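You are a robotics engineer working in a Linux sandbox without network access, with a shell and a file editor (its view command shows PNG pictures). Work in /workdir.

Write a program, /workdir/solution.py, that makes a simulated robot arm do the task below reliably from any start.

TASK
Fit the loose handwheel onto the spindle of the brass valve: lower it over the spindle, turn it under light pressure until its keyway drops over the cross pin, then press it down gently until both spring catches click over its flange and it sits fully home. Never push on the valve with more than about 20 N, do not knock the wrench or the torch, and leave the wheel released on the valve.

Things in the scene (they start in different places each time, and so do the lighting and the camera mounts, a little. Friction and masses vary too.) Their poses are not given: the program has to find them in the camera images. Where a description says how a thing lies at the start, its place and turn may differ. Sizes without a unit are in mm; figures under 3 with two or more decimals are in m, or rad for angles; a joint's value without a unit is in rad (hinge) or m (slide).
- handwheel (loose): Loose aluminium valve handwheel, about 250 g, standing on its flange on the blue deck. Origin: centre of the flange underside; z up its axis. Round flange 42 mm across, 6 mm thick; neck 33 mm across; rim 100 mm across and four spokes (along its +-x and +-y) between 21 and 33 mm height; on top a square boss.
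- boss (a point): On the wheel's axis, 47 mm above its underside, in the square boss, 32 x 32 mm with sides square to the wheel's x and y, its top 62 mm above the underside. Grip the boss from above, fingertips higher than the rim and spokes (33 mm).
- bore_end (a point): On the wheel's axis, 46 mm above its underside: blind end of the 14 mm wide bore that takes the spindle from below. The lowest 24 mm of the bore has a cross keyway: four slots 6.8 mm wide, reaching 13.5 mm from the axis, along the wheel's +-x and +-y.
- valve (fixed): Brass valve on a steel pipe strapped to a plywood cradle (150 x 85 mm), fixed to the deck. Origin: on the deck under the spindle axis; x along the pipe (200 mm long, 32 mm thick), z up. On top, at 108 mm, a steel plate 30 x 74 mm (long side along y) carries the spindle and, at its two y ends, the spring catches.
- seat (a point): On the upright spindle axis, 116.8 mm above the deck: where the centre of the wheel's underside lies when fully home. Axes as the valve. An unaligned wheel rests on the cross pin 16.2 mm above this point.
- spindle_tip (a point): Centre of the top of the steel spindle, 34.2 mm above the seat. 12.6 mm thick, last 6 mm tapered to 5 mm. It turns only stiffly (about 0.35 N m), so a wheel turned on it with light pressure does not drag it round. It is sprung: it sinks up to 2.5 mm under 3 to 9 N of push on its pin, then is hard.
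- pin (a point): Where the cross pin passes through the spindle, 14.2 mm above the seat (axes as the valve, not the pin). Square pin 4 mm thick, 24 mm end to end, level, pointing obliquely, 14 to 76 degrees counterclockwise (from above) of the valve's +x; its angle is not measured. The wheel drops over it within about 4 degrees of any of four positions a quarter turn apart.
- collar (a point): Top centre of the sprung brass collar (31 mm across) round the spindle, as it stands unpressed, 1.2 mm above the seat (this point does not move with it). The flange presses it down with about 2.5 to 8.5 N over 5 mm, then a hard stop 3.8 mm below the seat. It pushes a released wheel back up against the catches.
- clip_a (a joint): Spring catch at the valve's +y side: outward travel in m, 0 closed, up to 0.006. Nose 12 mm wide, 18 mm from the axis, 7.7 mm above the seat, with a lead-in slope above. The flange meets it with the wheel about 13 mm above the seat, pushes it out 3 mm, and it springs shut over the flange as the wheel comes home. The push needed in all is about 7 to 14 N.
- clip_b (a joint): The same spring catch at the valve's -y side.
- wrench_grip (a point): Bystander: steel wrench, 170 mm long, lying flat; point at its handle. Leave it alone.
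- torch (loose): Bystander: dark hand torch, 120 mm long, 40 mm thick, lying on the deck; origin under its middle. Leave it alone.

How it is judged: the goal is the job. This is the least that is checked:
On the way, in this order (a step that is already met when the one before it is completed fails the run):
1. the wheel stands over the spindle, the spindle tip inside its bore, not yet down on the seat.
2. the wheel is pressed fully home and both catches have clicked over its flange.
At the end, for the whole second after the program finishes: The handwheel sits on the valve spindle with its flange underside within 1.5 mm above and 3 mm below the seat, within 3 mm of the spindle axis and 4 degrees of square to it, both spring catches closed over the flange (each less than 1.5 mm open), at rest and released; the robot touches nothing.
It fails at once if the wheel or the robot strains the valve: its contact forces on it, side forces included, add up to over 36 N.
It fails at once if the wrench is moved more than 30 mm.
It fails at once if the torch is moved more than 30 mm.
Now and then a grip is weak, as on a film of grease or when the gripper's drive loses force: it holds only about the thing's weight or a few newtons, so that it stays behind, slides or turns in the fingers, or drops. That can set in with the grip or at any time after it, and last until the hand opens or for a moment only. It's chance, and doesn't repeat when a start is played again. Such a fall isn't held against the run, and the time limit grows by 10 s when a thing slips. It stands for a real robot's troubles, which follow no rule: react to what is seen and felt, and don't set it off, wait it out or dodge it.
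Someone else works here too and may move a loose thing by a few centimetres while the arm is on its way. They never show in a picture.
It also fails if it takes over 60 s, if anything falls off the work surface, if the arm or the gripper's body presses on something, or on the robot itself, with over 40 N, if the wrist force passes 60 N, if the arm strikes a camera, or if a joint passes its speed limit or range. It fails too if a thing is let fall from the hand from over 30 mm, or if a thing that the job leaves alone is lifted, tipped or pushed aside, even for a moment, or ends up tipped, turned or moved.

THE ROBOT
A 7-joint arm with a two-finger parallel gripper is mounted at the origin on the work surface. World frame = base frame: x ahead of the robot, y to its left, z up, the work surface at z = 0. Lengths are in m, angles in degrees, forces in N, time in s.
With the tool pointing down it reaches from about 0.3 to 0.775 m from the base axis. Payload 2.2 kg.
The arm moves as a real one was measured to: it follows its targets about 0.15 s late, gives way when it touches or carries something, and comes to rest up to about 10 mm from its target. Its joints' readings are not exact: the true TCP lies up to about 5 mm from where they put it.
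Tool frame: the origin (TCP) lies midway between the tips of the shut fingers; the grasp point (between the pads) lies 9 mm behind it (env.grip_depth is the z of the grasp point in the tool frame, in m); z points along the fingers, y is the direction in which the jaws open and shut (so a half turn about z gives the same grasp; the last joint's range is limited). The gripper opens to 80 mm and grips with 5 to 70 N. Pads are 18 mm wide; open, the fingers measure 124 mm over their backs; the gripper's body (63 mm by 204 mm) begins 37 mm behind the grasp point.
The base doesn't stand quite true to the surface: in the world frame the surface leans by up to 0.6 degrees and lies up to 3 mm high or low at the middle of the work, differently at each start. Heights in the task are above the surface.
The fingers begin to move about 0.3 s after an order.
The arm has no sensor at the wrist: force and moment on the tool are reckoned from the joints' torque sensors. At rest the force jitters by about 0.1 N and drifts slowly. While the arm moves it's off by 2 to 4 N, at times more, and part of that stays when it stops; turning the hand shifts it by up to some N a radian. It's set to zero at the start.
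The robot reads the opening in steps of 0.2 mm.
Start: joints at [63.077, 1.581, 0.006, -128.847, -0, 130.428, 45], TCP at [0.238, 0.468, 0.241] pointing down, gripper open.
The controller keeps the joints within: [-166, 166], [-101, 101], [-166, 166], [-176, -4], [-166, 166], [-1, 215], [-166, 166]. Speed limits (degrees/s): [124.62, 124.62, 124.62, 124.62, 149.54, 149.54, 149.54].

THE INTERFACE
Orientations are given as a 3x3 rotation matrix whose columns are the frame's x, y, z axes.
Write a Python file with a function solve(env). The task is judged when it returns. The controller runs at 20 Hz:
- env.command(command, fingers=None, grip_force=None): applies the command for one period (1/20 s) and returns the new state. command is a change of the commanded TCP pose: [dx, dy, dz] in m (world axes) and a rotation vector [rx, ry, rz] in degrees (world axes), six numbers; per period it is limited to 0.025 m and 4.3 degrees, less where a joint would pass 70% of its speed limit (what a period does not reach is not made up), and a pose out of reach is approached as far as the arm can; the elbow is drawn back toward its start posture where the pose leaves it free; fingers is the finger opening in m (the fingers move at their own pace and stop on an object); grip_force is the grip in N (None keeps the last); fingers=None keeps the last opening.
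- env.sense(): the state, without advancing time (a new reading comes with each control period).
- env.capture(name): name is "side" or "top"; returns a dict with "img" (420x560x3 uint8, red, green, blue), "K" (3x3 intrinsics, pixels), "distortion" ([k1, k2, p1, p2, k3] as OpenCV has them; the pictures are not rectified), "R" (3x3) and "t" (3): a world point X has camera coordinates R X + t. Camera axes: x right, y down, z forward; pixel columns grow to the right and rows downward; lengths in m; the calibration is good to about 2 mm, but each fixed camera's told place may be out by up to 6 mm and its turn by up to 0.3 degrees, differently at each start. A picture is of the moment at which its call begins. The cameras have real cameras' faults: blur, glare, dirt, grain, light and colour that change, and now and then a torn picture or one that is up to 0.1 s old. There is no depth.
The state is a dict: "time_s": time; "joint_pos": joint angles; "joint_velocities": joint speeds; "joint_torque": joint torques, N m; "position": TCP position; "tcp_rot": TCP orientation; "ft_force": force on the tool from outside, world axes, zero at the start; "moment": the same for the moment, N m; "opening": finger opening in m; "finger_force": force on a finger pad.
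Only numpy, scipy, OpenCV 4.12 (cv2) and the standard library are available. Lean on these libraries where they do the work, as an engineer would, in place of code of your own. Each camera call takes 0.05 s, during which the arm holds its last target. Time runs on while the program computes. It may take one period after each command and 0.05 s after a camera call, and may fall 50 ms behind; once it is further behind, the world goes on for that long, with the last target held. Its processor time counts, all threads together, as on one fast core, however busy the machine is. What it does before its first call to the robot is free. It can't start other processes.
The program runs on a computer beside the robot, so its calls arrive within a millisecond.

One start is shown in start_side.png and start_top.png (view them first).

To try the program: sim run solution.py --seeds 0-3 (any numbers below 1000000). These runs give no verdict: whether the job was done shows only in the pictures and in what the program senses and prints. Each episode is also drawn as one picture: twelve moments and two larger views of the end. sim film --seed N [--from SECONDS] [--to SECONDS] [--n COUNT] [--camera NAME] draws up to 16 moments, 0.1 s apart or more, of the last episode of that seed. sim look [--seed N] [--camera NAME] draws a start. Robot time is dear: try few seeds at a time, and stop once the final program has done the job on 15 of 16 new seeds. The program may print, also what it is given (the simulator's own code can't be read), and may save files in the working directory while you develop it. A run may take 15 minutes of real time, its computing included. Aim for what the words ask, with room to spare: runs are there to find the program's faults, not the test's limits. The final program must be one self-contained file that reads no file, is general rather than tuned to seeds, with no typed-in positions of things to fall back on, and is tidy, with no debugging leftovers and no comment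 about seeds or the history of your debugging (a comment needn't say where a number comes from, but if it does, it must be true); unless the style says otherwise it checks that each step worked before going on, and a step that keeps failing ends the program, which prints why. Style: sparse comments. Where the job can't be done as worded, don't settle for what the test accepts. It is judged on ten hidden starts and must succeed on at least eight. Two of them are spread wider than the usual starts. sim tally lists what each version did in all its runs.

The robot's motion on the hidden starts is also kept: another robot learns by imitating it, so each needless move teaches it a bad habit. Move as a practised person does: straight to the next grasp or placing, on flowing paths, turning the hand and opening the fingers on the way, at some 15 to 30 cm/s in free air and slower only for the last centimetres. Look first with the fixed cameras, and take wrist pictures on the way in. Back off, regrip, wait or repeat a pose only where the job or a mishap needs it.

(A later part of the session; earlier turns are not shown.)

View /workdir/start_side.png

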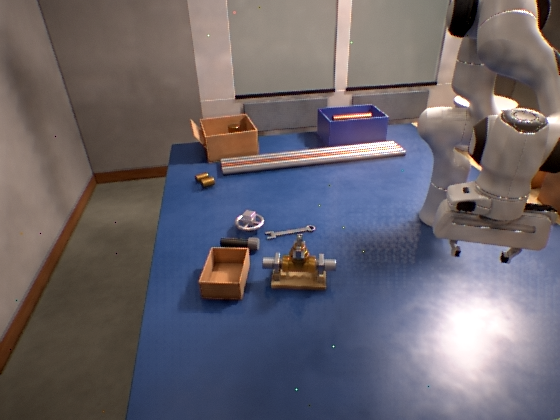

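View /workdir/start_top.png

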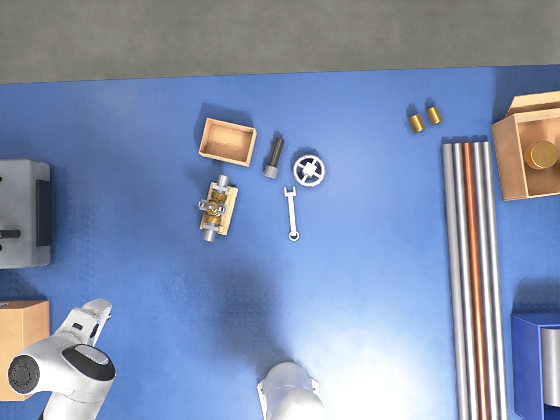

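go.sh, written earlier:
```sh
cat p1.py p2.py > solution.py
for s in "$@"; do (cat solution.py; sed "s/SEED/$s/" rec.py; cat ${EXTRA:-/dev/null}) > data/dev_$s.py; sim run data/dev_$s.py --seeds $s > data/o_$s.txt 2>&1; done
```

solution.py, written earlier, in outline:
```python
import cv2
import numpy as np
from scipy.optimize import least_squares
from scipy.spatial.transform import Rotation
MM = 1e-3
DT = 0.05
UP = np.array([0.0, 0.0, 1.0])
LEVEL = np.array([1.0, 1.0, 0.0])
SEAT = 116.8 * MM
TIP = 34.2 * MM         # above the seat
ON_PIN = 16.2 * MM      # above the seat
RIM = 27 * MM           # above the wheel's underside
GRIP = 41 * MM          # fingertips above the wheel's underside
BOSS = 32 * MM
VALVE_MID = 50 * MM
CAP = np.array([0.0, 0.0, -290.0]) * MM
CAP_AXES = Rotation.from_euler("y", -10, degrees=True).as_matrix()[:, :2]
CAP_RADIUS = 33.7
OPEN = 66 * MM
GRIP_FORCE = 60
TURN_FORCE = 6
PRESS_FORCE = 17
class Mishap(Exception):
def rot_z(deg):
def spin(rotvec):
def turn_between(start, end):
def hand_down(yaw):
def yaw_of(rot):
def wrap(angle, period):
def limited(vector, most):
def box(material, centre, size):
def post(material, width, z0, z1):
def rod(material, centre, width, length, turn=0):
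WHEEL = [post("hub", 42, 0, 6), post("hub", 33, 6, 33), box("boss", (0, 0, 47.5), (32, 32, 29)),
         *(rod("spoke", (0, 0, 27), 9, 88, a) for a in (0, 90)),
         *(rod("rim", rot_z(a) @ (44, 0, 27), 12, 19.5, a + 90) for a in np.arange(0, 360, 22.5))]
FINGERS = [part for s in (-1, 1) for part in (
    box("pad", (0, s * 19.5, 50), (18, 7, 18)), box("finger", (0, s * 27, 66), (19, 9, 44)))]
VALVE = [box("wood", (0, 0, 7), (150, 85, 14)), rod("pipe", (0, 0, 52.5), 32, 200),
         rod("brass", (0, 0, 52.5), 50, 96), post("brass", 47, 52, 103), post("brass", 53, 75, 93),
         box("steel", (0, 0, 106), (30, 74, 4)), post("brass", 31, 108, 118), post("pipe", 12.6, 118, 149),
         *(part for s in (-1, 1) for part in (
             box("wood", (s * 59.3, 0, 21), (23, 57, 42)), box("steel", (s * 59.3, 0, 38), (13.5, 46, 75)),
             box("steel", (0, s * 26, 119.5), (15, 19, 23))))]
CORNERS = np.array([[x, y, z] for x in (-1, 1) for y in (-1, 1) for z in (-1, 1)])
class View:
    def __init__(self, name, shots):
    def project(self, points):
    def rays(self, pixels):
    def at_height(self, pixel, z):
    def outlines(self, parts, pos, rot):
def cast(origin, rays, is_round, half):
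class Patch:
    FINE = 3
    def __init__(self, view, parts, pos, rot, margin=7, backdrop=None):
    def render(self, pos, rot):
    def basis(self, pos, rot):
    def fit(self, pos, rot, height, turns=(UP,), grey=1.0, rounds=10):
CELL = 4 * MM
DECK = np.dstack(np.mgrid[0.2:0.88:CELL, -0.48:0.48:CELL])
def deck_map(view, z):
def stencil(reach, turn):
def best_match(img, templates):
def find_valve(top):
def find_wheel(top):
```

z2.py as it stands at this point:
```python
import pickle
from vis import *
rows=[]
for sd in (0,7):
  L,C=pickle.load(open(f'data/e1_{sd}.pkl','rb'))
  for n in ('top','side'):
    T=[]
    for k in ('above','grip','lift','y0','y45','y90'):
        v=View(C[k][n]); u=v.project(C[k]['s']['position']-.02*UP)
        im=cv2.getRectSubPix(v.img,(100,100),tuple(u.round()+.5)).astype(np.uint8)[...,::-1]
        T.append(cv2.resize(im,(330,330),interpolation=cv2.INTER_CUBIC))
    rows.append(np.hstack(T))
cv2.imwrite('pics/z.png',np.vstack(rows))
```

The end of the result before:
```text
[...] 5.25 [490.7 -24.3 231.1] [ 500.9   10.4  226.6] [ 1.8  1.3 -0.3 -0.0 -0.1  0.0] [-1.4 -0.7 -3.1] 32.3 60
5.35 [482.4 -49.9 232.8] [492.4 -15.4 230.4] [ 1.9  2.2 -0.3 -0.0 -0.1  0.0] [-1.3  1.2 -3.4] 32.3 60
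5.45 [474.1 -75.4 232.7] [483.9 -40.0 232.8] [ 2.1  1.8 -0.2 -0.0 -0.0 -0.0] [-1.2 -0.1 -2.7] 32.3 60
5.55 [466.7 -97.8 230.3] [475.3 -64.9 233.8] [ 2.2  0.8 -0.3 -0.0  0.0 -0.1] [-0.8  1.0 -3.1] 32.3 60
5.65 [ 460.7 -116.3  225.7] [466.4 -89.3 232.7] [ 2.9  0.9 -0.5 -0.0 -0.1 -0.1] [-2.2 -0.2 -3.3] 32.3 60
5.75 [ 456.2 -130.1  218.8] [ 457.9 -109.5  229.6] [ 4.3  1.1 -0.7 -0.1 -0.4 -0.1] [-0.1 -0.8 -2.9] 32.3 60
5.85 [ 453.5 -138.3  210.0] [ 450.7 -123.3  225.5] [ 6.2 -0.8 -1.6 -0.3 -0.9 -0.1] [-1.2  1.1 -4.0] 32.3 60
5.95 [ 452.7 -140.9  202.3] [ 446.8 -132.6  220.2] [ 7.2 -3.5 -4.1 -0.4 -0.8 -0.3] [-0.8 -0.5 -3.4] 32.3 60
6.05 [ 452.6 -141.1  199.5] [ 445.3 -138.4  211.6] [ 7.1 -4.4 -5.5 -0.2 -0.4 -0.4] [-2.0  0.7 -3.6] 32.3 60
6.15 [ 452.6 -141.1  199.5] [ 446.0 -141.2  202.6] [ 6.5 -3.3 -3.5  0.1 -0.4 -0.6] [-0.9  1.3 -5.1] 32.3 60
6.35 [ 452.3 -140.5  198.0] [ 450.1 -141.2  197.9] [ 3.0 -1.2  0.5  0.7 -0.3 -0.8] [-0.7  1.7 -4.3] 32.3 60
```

```bash
cd /workdir; bash go.sh 1 2 5 9 10 11 13 15; for s in 1 2 5 9 10 11 13 15; do grep -v -E " (down|turn|press|ease) \[|printed|1 run" data/o_$s.txt; grep " turn \[" data/o_$s.txt | tail -4; done
```

View /workdir/pics/film_26_0.png

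```text
seed 1: ran (15.15 s, 0.15 s of it while the program computed)
  peaks (forces smoothed over 0.04 s; joint_speed as a share of its limit): {'wrist_N': 13.74, 'joint_speed': 0.45}
    watch 2.75 [-0.3 -0.0] 0.7970218514384901 0.8098393654249687 6.316590730585773
    watch 3.5 [-0.3 -0.2] 0.7734730681200256 0.8098393654249687 4.9477790573464375
    AIM ERROR [ 3.7 -2.2 -5.0]
seed 1 drawn, picture: /workdir/pics/film_27_1.png
    10.95 turn [ 3.2 -2.9 13.2] [-2.4 -1.9  5.4] 29.0 [ 0.4  0.1] 0.02 32.1 59.4
    11.00 turn [ 3.3 -2.9 13.1] [-1.7 -1.7  5.1] 27.8 [ 0.4  0.1] 0.02 32.1 59.4
    11.05 turn [ 3.1 -3.0 12.3] [-0.9 -0.8  1.6] 26.5 [ 0.3  0.1] 0.01 32.1 59.4
    11.10 turn [ 2.8 -3.0 10.8] [-1.1 -0.9  1.3] 25.2 [ 0.2  0.0] 0.07 32.1 59.4
seed 2: ran (12.87 s, 0.17 s of it while the program computed)
  peaks (forces smoothed over 0.04 s; joint_speed as a share of its limit): {'wrist_N': 11.28, 'joint_speed': 0.36}; upsets: ['handwheel was moved 19 mm at 2.0 s']
    watch 1.5667 [-0.0 -0.1] 0.9152506887153452 0.9126655351078481 1.3664520507971503
    watch 2.3167 [-6.8 -1.7] 0.8949911396611754 0.9126655351078481 -0.35362018525206906
    AIM ERROR [ 0.6 -1.2 -6.4]
seed 2 drawn, picture: /workdir/pics/film_28_2.png
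    9.02 turn [ 0.7 -2.1 11.8] [-1.6 -1.5  6.2] 60.3 [ 0.7  0.2] -0.05 32.1 60.0
    9.07 turn [ 0.7 -2.0 11.6] [-2.1  0.4  1.4] 59.0 [ 0.7  0.2] -0.07 32.1 60.0
    9.12 turn [ 0.4 -1.5 10.5] [-0.8 -0.5  2.2] 57.7 [ 0.5  0.2] -0.04 32.1 60.0
    9.17 turn [ 0.1 -1.0  9.1] [-1.1 -3.1  2.3] 56.5 [ 0.4  0.3] -0.12 32.3 60.0
seed 5: ran (11.98 s, 0.13 s of it while the program computed)
  peaks (forces smoothed over 0.04 s; joint_speed as a share of its limit): {'wrist_N': 13.76, 'joint_speed': 0.35}
    watch 2.5333 [ 0.1 -0.1] 0.7597104323494623 0.7696303709364529 1.8693053936472737
    watch 3.3333 [ 0.2 -0.4] 0.7573384339851172 0.7696303709364529 1.4983275462812458
    AIM ERROR [ 1.0 -1.0 -3.9]
seed 5 drawn, picture: /workdir/pics/film_29_5.png
    8.08 turn [ 1.1 -1.4 13.4] [-3.8 -0.6  6.6] 80.4 [ 0.1 -0.1] 0.14 32.1 60.0
    8.13 turn [ 1.1 -1.4 13.3] [-4.1  0.2  1.4] 79.2 [ 0.1 -0.1] -0.04 32.1 60.0
    8.18 turn [ 0.8 -1.4 12.1] [-2.7 -0.1  2.6] 78.0 [ 0.1 -0.1] 0.10 32.1 60.0
    8.23 turn [ 1.0 -1.4 10.7] [-2.7 -0.6  2.7] 76.8 [ 0.1 -0.1] 0.17 32.1 60.0
seed 9: ran (14.51 s, 0.26 s of it while the program computed)
  peaks (forces smoothed over 0.04 s; joint_speed as a share of its limit): {'wrist_N': 14.56, 'joint_speed': 0.36}; upsets: ['handwheel was moved 22 mm at 3.3 s']
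    watch 2.8583 [-0.0 -0.1] 0.735513594781577 0.7359771614564883 6.006090564260219
    watch 3.6583 [ 5.1 -1.7] 0.6085086193837181 0.7359771614564883 0.15059867686029094
    AIM ERROR [ 3.3  3.2 -4.8]
seed 9 drawn, picture: /workdir/pics/film_30_9.png
    10.46 turn [  3.7   3.8  13.4] [-0.8 -2.2  5.3] 50.4 [ 0.6  0.1] -0.00 32.3 60.0
    10.51 turn [  3.9   3.7  13.1] [-1.6 -2.3  4.6] 49.1 [ 0.6  0.1] -0.00 32.3 60.0
    10.56 turn [  3.6   3.4  12.2] [-0.4 -2.4  1.6] 47.9 [ 0.5  0.1] 0.03 32.3 60.0
    10.61 turn [  3.2   3.0  10.7] [-0.9 -2.0  2.2] 46.6 [ 0.4 -0.0] 0.01 32.3 60.0
seed 10: ran (8.53 s, 0.18 s of it while the program computed)
  peaks (forces smoothed over 0.04 s; joint_speed as a share of its limit): {'wrist_N': 6.99, 'joint_speed': 0.33}
    watch 1.6333 [-0.1  0.0] 0.8335993249816582 0.8461481197159824 2.630772240410579
    watch 2.3833 [ 0.0  0.1] 0.8362633508601721 0.8461481197159824 1.9979889987737351
    Stopped: on tip
seed 10 drawn, picture: /workdir/pics/film_31_10.png
seed 11: ran (12.4 s, 0.15 s of it while the program computed)
  peaks (forces smoothed over 0.04 s; joint_speed as a share of its limit): {'wrist_N': 15.41, 'joint_speed': 0.55}
    watch 1.15 [ 0.1 -0.2] 0.9167076838202879 0.9095104795023703 -0.1494612638630315
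    watch 1.9 [ 0.1 -0.1] 0.9073029795739906 0.9095104795023703 -0.26753819860412165
    AIM ERROR [-0.7 -2.6 -3.4]
seed 11 drawn, picture: /workdir/pics/film_32_11.png
    8.45 turn [-0.9 -3.1 14.3] [-2.7 -0.8  5.9] 59.3 [ 0.4 -0.1] 0.01 31.7 59.9
    8.50 turn [-0.9 -3.2 14.2] [-2.0 -0.3  5.1] 58.0 [ 0.4 -0.1] -0.02 31.7 59.9
    8.55 turn [-1.2 -3.0 13.6] [-1.8  0.8 -0.3] 56.8 [ 0.3 -0.1] 0.03 31.7 60.1
    8.60 turn [-1.6 -2.5 12.2] [-1.7  0.6  0.6] 55.5 [ 0.1 -0.1] 0.03 31.7 60.0
seed 13: ran (12.41 s, 0.16 s of it while the program computed)
  peaks (forces smoothed over 0.04 s; joint_speed as a share of its limit): {'wrist_N': 13.32, 'joint_speed': 0.38}; upsets: ['handwheel was moved 32 mm at 2.4 s']
    watch 2.3583 [ 0.0 -0.1] 0.8618503015027287 0.868631491276666 2.3595183779454345
    watch 3.1583 [ 4.1 -5.3] 0.8225919354506551 0.868631491276666 -2.844164258301582
    AIM ERROR [ 0.9  1.6 -3.2]
seed 13 drawn, picture: /workdir/pics/film_33_13.png
    8.41 turn [  1.1   1.6  14.9] [ 2.4 -0.3  2.5] 82.8 [ 0.1  0.3] 0.32 32.1 60.0
    8.46 turn [  1.1   1.3  14.1] [ 2.8  0.2  2.3] 81.6 [ 0.1  0.3] 0.35 32.1 60.0
    8.51 turn [  0.9   1.0  12.9] [ 2.1  0.4  2.6] 80.4 [ 0.0  0.3] 0.36 32.1 60.0
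    8.56 turn [  0.9   1.0  11.9] [ 2.5  0.5  3.2] 79.2 [-0.0  0.3] 0.42 32.1 60.0
seed 15: ran (8.3 s, 0.15 s of it while the program computed)
  peaks (forces smoothed over 0.04 s; joint_speed as a share of its limit): {'wrist_N': 9.84, 'joint_speed': 0.39}
    watch 1.65 [ 0.0 -0.3] 0.8513094016139798 0.9148880846817068 0.7135875767827642
    watch 2.4 [ 0.0 -0.7] 0.8663352179364773 0.9148880846817068 1.7088599019669388
    Stopped: on tip
seed 15 drawn, picture: /workdir/pics/film_34_15.png
```

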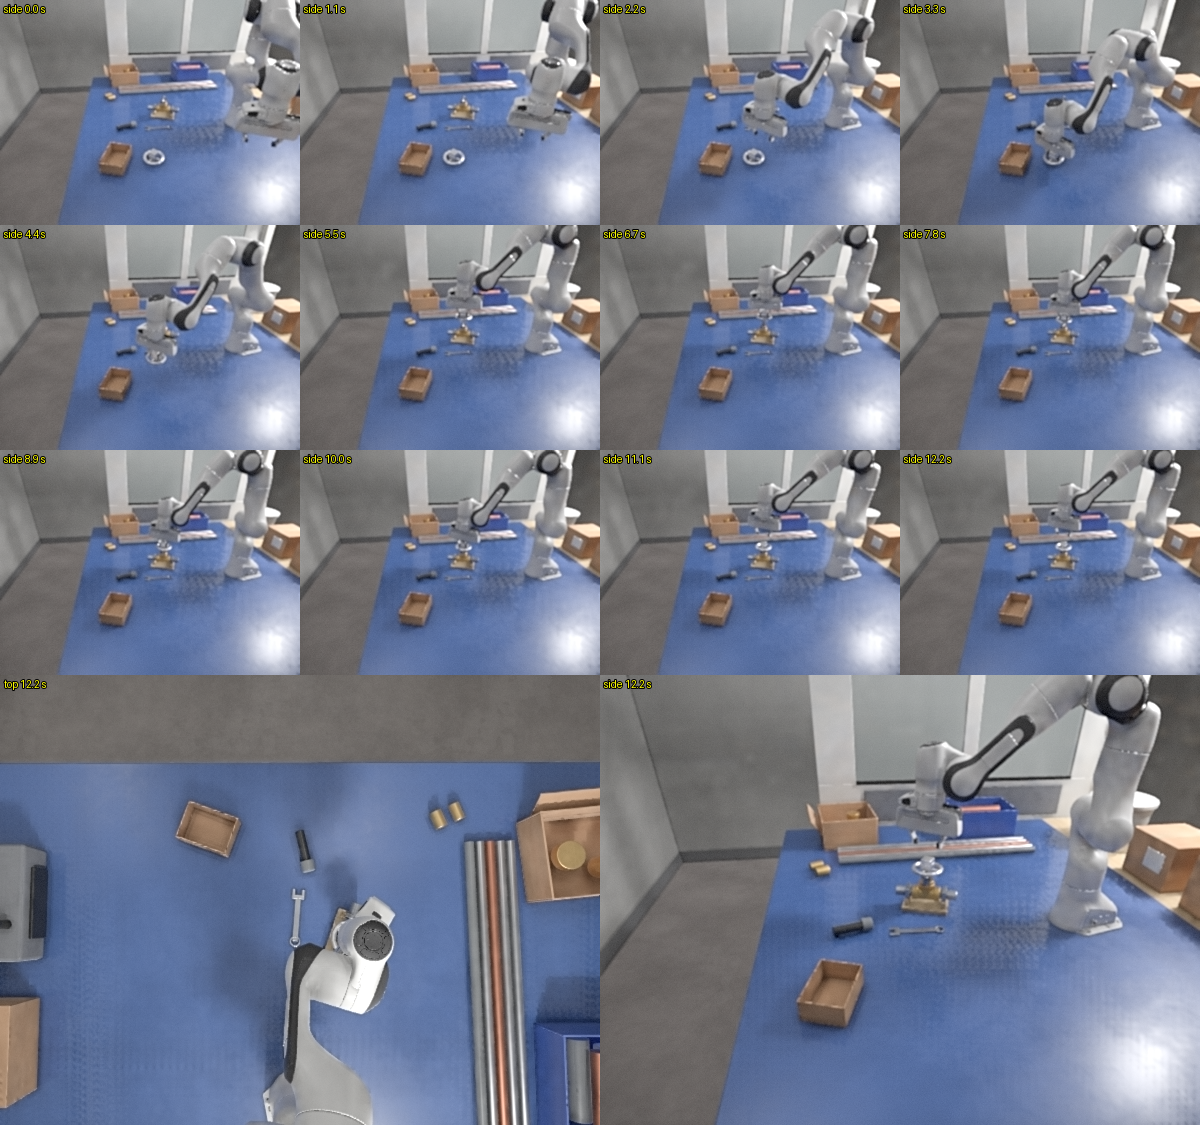

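```bash
cd /workdir; tail -14 data/o_10.txt; tail -10 data/o_15.txt; sed -n 22,60p data/o_13.txt
cat > rp.py <<'E'
import pickle,sys
import solution as S
from solution import *
np.set_printoptions(precision=1,suppress=True,linewidth=200,floatmode='fixed',sign=' ')
class FA:
    def __init__(s,sd):
        s.log=pickle.load(open(f'data/cal/r_{sd}.pkl','rb')); s.caps=[]; v=np.zeros(3); st=None
        for i,l in enumerate(s.log):
            if l[0]=='cap': s.caps.append((l[1],l[2],st,v))
            else:
                if l[0]=='cmd': v=(l[1]['position']-st['position'])/(l[1]['time_s']-st['time_s'])
                st=l[1]
        s.i=0
    def look(s,n,k=1):
        c=s.caps[s.i:s.i+k]; s.i+=k; assert c[0][1]==n; s.state=c[0][2]; s.velocity=c[0][3]; s.time=s.state['time_s']
        return View(n,[x[0] for x in c]),s.state
IM=[];VERB=True
_f=Patch.fit
def fit(s,pos,rot,h,**k):
    r=_f(s,pos,rot,h,**k)
    B,near=s.basis(r[0]-h*r[1][:,2],r[1]); a=B[near].astype(float); m=B@np.linalg.solve(a.T@a+.02*np.eye(a.shape[1]),a.T@s.img[near])
    IM.append(np.hstack([cv2.resize(np.clip(x,0,255).astype(np.uint8)[...,::-1],(200,170),interpolation=cv2.INTER_CUBIC) for x in (s.img,m)])); cv2.putText(IM[-1],'%.2f'%r[2],(205,15),0,.5,(0,255,255)); return r
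Patch.fit=fit
_u=Belief.update
def up(s,m,n,**k):
    e=m(s.x); r=_u(s,m,n,**k); s.ms=getattr(s,'ms',[])+[(sys._getframe(2).f_code.co_name,m,e,r)]; return r
Belief.update=up
def run(sd):
    j=Job.__new__(Job); j.arm=a=FA(sd); j.belief=b=Belief(); S.print=lambda *a:0
    j.survey(); j.watch_wheel(); j.see_cap(*a.look('top')); j.watch_wheel(); j.see_cap(*a.look('top'))
    state=a.caps[a.i][2]; b.reset('grip',GRIP*UP)
    held, wheel = b.on_hand(state, np.zeros(3), held=True), b.standing("wheel", 0)
    b.update(lambda x: ((held(x) - wheel(x)) @ state["tcp_rot"])[::2], (0.6 * MM, 0.4 * MM))
    j.see_held(); j.see_cap(*a.look('top')); j.see_held()
    seat=j.place('valve',SEAT)
    W=np.array([l[1]['position']+l[1]['tcp_rot']@b.grip-seat for l in a.log if l[0]=='cmd' and l[1]['time_s']>a.time and l[1]['opening']<.033])
    W=W[(W[:,2]<.009)] if W[:,2].min()<.005 else W[-1:]
    return j,np.r_[W.mean(0)[:2],W[:,2].min()+.0038]*1e3
if __name__=='__main__':
    R=[]
    for sd in sys.argv[1:]:
        IM.clear(); j,e=run(sd); print(sd,'err',e,'grip',j.belief.grip*1e3,'valve',j.place('valve',0)*1e3)
        print('    ',' '.join(f"{n[:7]}{m(j.belief.x)}{'' if ok else 'REJ'}" for n,m,e0,ok in j.belief.ms))
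        R.append(np.hstack([IM[i] for i in (0,2,3,-2,-1)]))
    cv2.imwrite('pics/z.png',np.vstack(R))
E
mkdir -p data/cal; cp data/r_*.pkl data/cal/; OPENBLAS_NUM_THREADS=1 python3 rp.py 0 1 2 5 9 10 11 13 15
```

View /workdir/pics/z.png

```text
    6.73 down [  2.6   1.4  36.6] [-0.3 -0.4 -0.2] 87.1 [-1.0  1.3] -0.17 32.3 60.0
    6.78 down [  2.8   1.5  35.1] [-0.7 -0.5 -0.0] 87.1 [-0.8  1.3] -0.28 32.3 60.0
    6.83 down [  3.0   1.4  33.6] [-0.6 -0.1  1.9] 87.1 [-0.6  1.2] -0.22 32.3 60.0
    6.88 down [  3.3   1.1  32.6] [-0.4  0.3  3.6] 87.1 [-0.4  1.1] -0.16 32.3 60.0
    6.93 down [  3.4   0.9  32.1] [-0.3  0.4  4.7] 87.2 [-0.3  1.0] -0.16 32.3 60.0
    6.98 down [  3.3   0.8  31.8] [-0.1  0.4  5.0] 87.3 [-0.2  0.9] -0.18 32.3 60.0
    7.03 down [  3.2   0.8  31.5] [ 0.2  0.1  5.7] 87.4 [-0.1  0.8] -0.18 32.3 60.0
    7.08 down [  3.1   0.8  31.1] [ 0.3  0.1  6.0] 87.5 [ 0.1  0.7] -0.21 32.3 60.0
    7.13 down [  3.1   0.8  30.6] [ 0.8  0.1  7.0] 87.6 [ 0.2  0.6] -0.18 32.3 60.0
    7.18 down [  3.0   0.8  30.1] [ 0.9  0.8  9.2] 87.6 [ 0.3  0.5] -0.12 32.3 60.0
    7.23 down [  2.2   0.6  29.6] [-5.4 -1.2  4.2] 87.6 [ 0.3  0.4] -0.17 32.3 60.0
    Stopped: on tip
seed 10 drawn, picture: /workdir/pics/film_31_10.png
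1 run
    6.70 down [  0.6   1.2  31.5] [-0.9  0.4  2.0] 87.1 [-0.4  0.8] 0.21 31.9 60.0
    6.75 down [  0.8   1.3  30.6] [-1.1  0.6  4.0] 87.1 [-0.3  0.8] 0.13 31.9 60.0
    6.80 down [  0.9   1.4  30.1] [-1.9  1.0  4.9] 87.1 [-0.2  0.8] 0.15 31.9 60.0
    6.85 down [  1.0   1.4  29.6] [-2.2  1.5  6.0] 87.1 [-0.1  0.8] 0.14 31.9 60.0
    6.90 down [  1.0   1.4  29.1] [-2.2  1.1  7.6] 87.1 [-0.0  0.8] 0.17 31.9 60.0
    6.95 down [  1.1   1.5  28.6] [-2.3  0.9  8.2] 87.1 [ 0.0  0.8] 0.11 31.9 60.0
    7.00 down [  1.2   1.6  28.2] [-2.9  1.0 10.8] 87.2 [ 0.1  0.7] 0.08 31.9 60.0
    Stopped: on tip
seed 15 drawn, picture: /workdir/pics/film_34_15.png
1 run
    7.71 down [  0.1   0.5  23.9] [ 1.1  0.5  0.6] 86.8 [-0.1  0.1] 0.30 32.1 60.0
    7.76 down [-0.0  0.6 22.5] [ 1.5  0.2  0.8] 86.9 [-0.1  0.1] 0.37 32.1 60.0
    7.81 down [-0.1  0.7 21.0] [ 1.6  0.9  0.8] 86.9 [-0.1  0.1] 0.36 32.1 60.0
    7.86 down [-0.1  0.8 19.6] [ 0.9  0.7  0.6] 86.9 [-0.1  0.1] 0.26 32.1 60.0
    7.91 down [-0.1  0.9 18.1] [ 0.8  0.3  0.8] 86.9 [-0.1  0.1] 0.23 32.1 60.0
    7.96 down [-0.0  1.0 16.7] [ 0.1  0.4  3.5] 86.9 [-0.1  0.2] 0.21 32.1 60.0
    8.01 down [  0.3   1.2  15.9] [-0.1  0.0  4.5] 86.9 [-0.0  0.2] 0.19 32.1 60.0
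    8.06 down [  0.7   1.5  15.6] [-0.1 -0.3  5.5] 86.9 [ 0.0  0.3] 0.18 32.1 60.0
    8.11 turn [  0.8   1.7  15.5] [-0.3 -0.6  6.1] 86.9 [ 0.1  0.3] 0.18 32.1 60.0
    8.16 turn [  0.9   1.7  15.3] [-0.6 -0.7  6.7] 86.9 [ 0.1  0.3] 0.18 32.1 60.0
    8.21 turn [  0.9   1.6  15.1] [-0.8 -0.5  7.4] 86.6 [ 0.1  0.3] 0.19 32.1 60.0
    8.26 turn [  1.0   1.7  15.0] [-0.4 -0.4  7.2] 85.9 [ 0.1  0.3] 0.23 32.1 60.0
    8.31 turn [  1.1   1.7  15.0] [ 0.1  0.2  7.0] 85.0 [ 0.1  0.3] 0.22 32.1 60.0
    8.36 turn [  1.1   1.7  15.1] [ 0.7 -0.0  6.3] 84.0 [ 0.2  0.3] 0.30 32.1 60.0
    8.41 turn [  1.1   1.6  14.9] [ 2.4 -0.3  2.5] 82.8 [ 0.1  0.3] 0.32 32.1 60.0
    8.46 turn [  1.1   1.3  14.1] [ 2.8  0.2  2.3] 81.6 [ 0.1  0.3] 0.35 32.1 60.0
    8.51 turn [  0.9   1.0  12.9] [ 2.1  0.4  2.6] 80.4 [ 0.0  0.3] 0.36 32.1 60.0
    8.56 turn [  0.9   1.0  11.9] [ 2.5  0.5  3.2] 79.2 [-0.0  0.3] 0.42 32.1 60.0
    8.61 press [  0.7   1.4  11.1] [ 1.7  0.1  3.1] 78.0 [-0.0  0.3] 0.30 32.1 60.0
    8.66 press [  0.7   1.5  10.6] [ 2.0 -1.5  3.9] 76.9 [-0.0  0.3] 0.30 32.1 60.0
    8.71 press [  0.7   1.4  10.2] [ 1.8 -1.5  4.3] 76.9 [-0.1  0.3] 0.35 32.1 60.0
    8.76 press [ 0.7  1.5  9.9] [ 1.6 -2.1  4.7] 77.1 [-0.0  0.2] 0.35 32.1 60.0
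    8.81 press [ 0.7  1.5  9.5] [ 1.8 -2.0  4.8] 77.2 [-0.0  0.2] 0.36 32.1 60.0
    8.86 press [ 0.8  1.5  9.0] [ 1.5 -1.7  5.2] 77.3 [-0.0  0.2] 0.31 32.1 60.0
    8.91 press [ 0.8  1.6  8.3] [ 1.8 -1.5  3.9] 77.3 [-0.0  0.2] 0.30 32.1 60.0
    8.96 press [ 0.6  1.5  7.1] [ 2.4 -1.7  2.4] 77.3 [-0.1  0.1] 0.42 32.1 60.0
    9.01 press [ 0.4  1.3  5.3] [ 3.2 -1.5  2.1] 77.4 [-0.1  0.1] 0.45 32.1 60.0
    9.06 press [ 0.4  1.3  3.4] [ 3.0 -0.8  1.6] 77.4 [-0.2  0.1] 0.40 32.1 60.0
    9.11 press [ 0.3  1.3  1.2] [ 2.3 -0.5  1.7] 77.4 [-0.2  0.0] 0.26 32.1 60.0
    9.16 press [ 0.6  1.5 -0.3] [ 1.3 -1.8  5.2] 77.4 [-0.2  0.1] 0.33 32.1 60.0
    9.21 press [ 0.7  1.5 -0.8] [ 0.4 -2.0  5.8] 77.5 [-0.2  0.1] 0.29 32.1 60.0
    9.26 press [ 0.7  1.5 -0.8] [ 0.4 -2.2  5.8] 77.5 [-0.2  0.1] 0.30 32.1 60.0
    9.31 press [ 0.7  1.5 -0.8] [ 0.2 -2.2  6.0] 77.5 [-0.1  0.0] 0.28 32.1 60.0
    9.36 press [ 0.7  1.5 -0.9] [ 0.3 -2.2  6.3] 77.5 [-0.1  0.0] 0.30 32.1 60.0
    9.41 press [ 0.7  1.5 -1.0] [ 0.4 -2.2  6.3] 77.5 [-0.1  0.1] 0.31 32.1 60.0
    9.46 press [ 0.7  1.5 -1.3] [ 0.4 -2.0  6.9] 77.5 [-0.0  0.1] 0.28 32.1 60.0
    9.51 press [ 0.7  1.5 -1.7] [ 0.2 -2.1  7.3] 77.6 [ 0.0  0.1] 0.26 32.1 60.0
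    9.56 press [ 0.7  1.5 -2.2] [ 0.1 -2.5  7.9] 77.6 [ 0.0  0.1] 0.30 32.1 60.0
    9.61 press [ 0.8  1.6 -2.8] [ 0.1 -2.3  8.6] 77.6 [ 0.1  0.1] 0.31 32.1 60.0
0 err [ 0.7 -0.4 -1.5] grip [-3.5 -0.1 37.8] valve [ 451.0 -143.3    0.8]
     survey[-0.0 -0.1] survey[ 0.1  0.0] see_cap[ 0.3  0.4] survey[ 0.1 -0.0] survey[ 0.1 -0.2] see_cap[-0.2  0.2] see_cap[-0.3  0.1] <module[-0.0 -0.0] see_hel[-0.3  0.1] see_cap[-0.0 -0.0] see_hel[ 0.3 -0.2]
1 err [ 3.1 -2.6 -1.2] grip [-1.8  0.0 37.4] valve [ 609.2  170.8    0.8]
     survey[ 0.0 -0.1] survey[-0.0  0.1] see_cap[ 0.0  0.0] survey[-0.1  0.2] survey[ 0.1  0.0] see_cap[-0.1  0.1] see_cap[ 0.2 -0.2] <module[ 0.0  0.0] see_hel[-0.0 -0.1] see_cap[-0.1  0.2] see_hel[-0.0 -0.3]
2 err [ 0.5 -1.1 -2.6] grip [-3.5 -0.0 37.4] valve [ 410.3 -264.8   -1.4]
     survey[-0.0 -0.0] survey[ 3.3 -5.4] see_cap[ 0.4  0.1] survey[-6.8 -1.8] survey[ 0.0 -0.4] see_cap[-0.1  0.3] watch_w[ 0.0 -0.1] see_cap[-0.1  0.1] <module[-0.0 -0.0] see_hel[-0.1  0.0] see_cap[-0.0  0.0] see_hel[ 0.0  0.1]
5 err [ 1.0 -1.1 -0.1] grip [-2.2 -0.1 37.2] valve [ 518.5   42.3    0.7]
     survey[ 0.0 -0.0] survey[ 0.0 -0.0] see_cap[-0.0  0.6] survey[ 0.2 -0.0] survey[ 0.0  0.1] see_cap[ 0.1 -0.1] see_cap[-0.1 -0.0] <module[-0.0  0.0] see_hel[-0.2 -0.1] see_cap[-0.0  0.0] see_hel[-0.2  0.3]
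9 err [ 3.0  3.0 -1.0] grip [-3.8 -0.1 37.9] valve [442.6 189.9  -0.8]
     survey[-0.0 -0.0] survey[ 3.9  6.0] see_cap[ 0.2  0.5] survey[ 5.2 -1.8] survey[ 0.0 -0.2] see_cap[ 0.2 -0.1] watch_w[ 0.1 -0.1] see_cap[ 0.0  0.1] <module[-0.0  0.0] see_hel[-0.6 -0.1] see_cap[-0.0  0.5] see_hel[-0.4  0.8]
10 err [  2.2   0.6  33.4] grip [-2.8 -0.0 35.8] valve [ 610.2 -282.4    0.3]
     survey[-0.0 -0.0] survey[ 0.0  0.0] see_cap[ 0.1  0.5] survey[-0.0  0.1] survey[ 0.0 -0.4] see_cap[-0.7  0.4] see_cap[-0.1 -0.0] <module[ 0.0  0.0] see_hel[-0.2 -0.0] see_cap[ 0.3 -0.2] see_hel[ 0.4  0.0]
11 err [-1.2 -2.3  0.4] grip [-1.3 -0.0 36.9] valve [ 404.9 -182.6    0.8]
     survey[ 0.0 -0.0] survey[-0.0 -0.1] survey[ 0.1 -0.1] survey[ 0.0  0.1] see_cap[-0.4  0.7] see_cap[-0.1  0.0] <module[-0.0 -0.0] see_hel[-0.1  0.1] see_cap[ 0.0  0.0] see_hel[ 0.1 -0.5]
13 err [ 0.8  1.6  0.6] grip [-1.7  0.0 38.1] valve [ 405.3  236.6    1.5]
     survey[ 0.0 -0.0] survey[ 9.2  5.8] see_cap[ 0.1  0.1] survey[ 4.1 -5.3] survey[ 0.1  0.2] see_cap[ 0.2  0.1] watch_w[ 0.0 -0.0] see_cap[ 0.1 -0.0] <module[-0.0 -0.0] see_hel[ 0.0  0.0] see_cap[-0.1  0.2] see_hel[ 0.0  0.5]
15 err [  1.2   1.6  32.0] grip [-3.0 -0.1 36.7] valve [ 615.8 -204.1   -0.7]
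     survey[-0.0 -0.1] survey[ 0.1  0.1] see_cap[ 0.1  0.1] survey[ 0.1 -0.1] survey[ 0.2 -0.4] see_cap[-0.5  0.3] see_cap[-0.2 -0.1] <module[-0.0 -0.0] see_hel[-0.2  0.1] see_cap[ 0.1  0.3] see_hel[-0.3  0.1]
```

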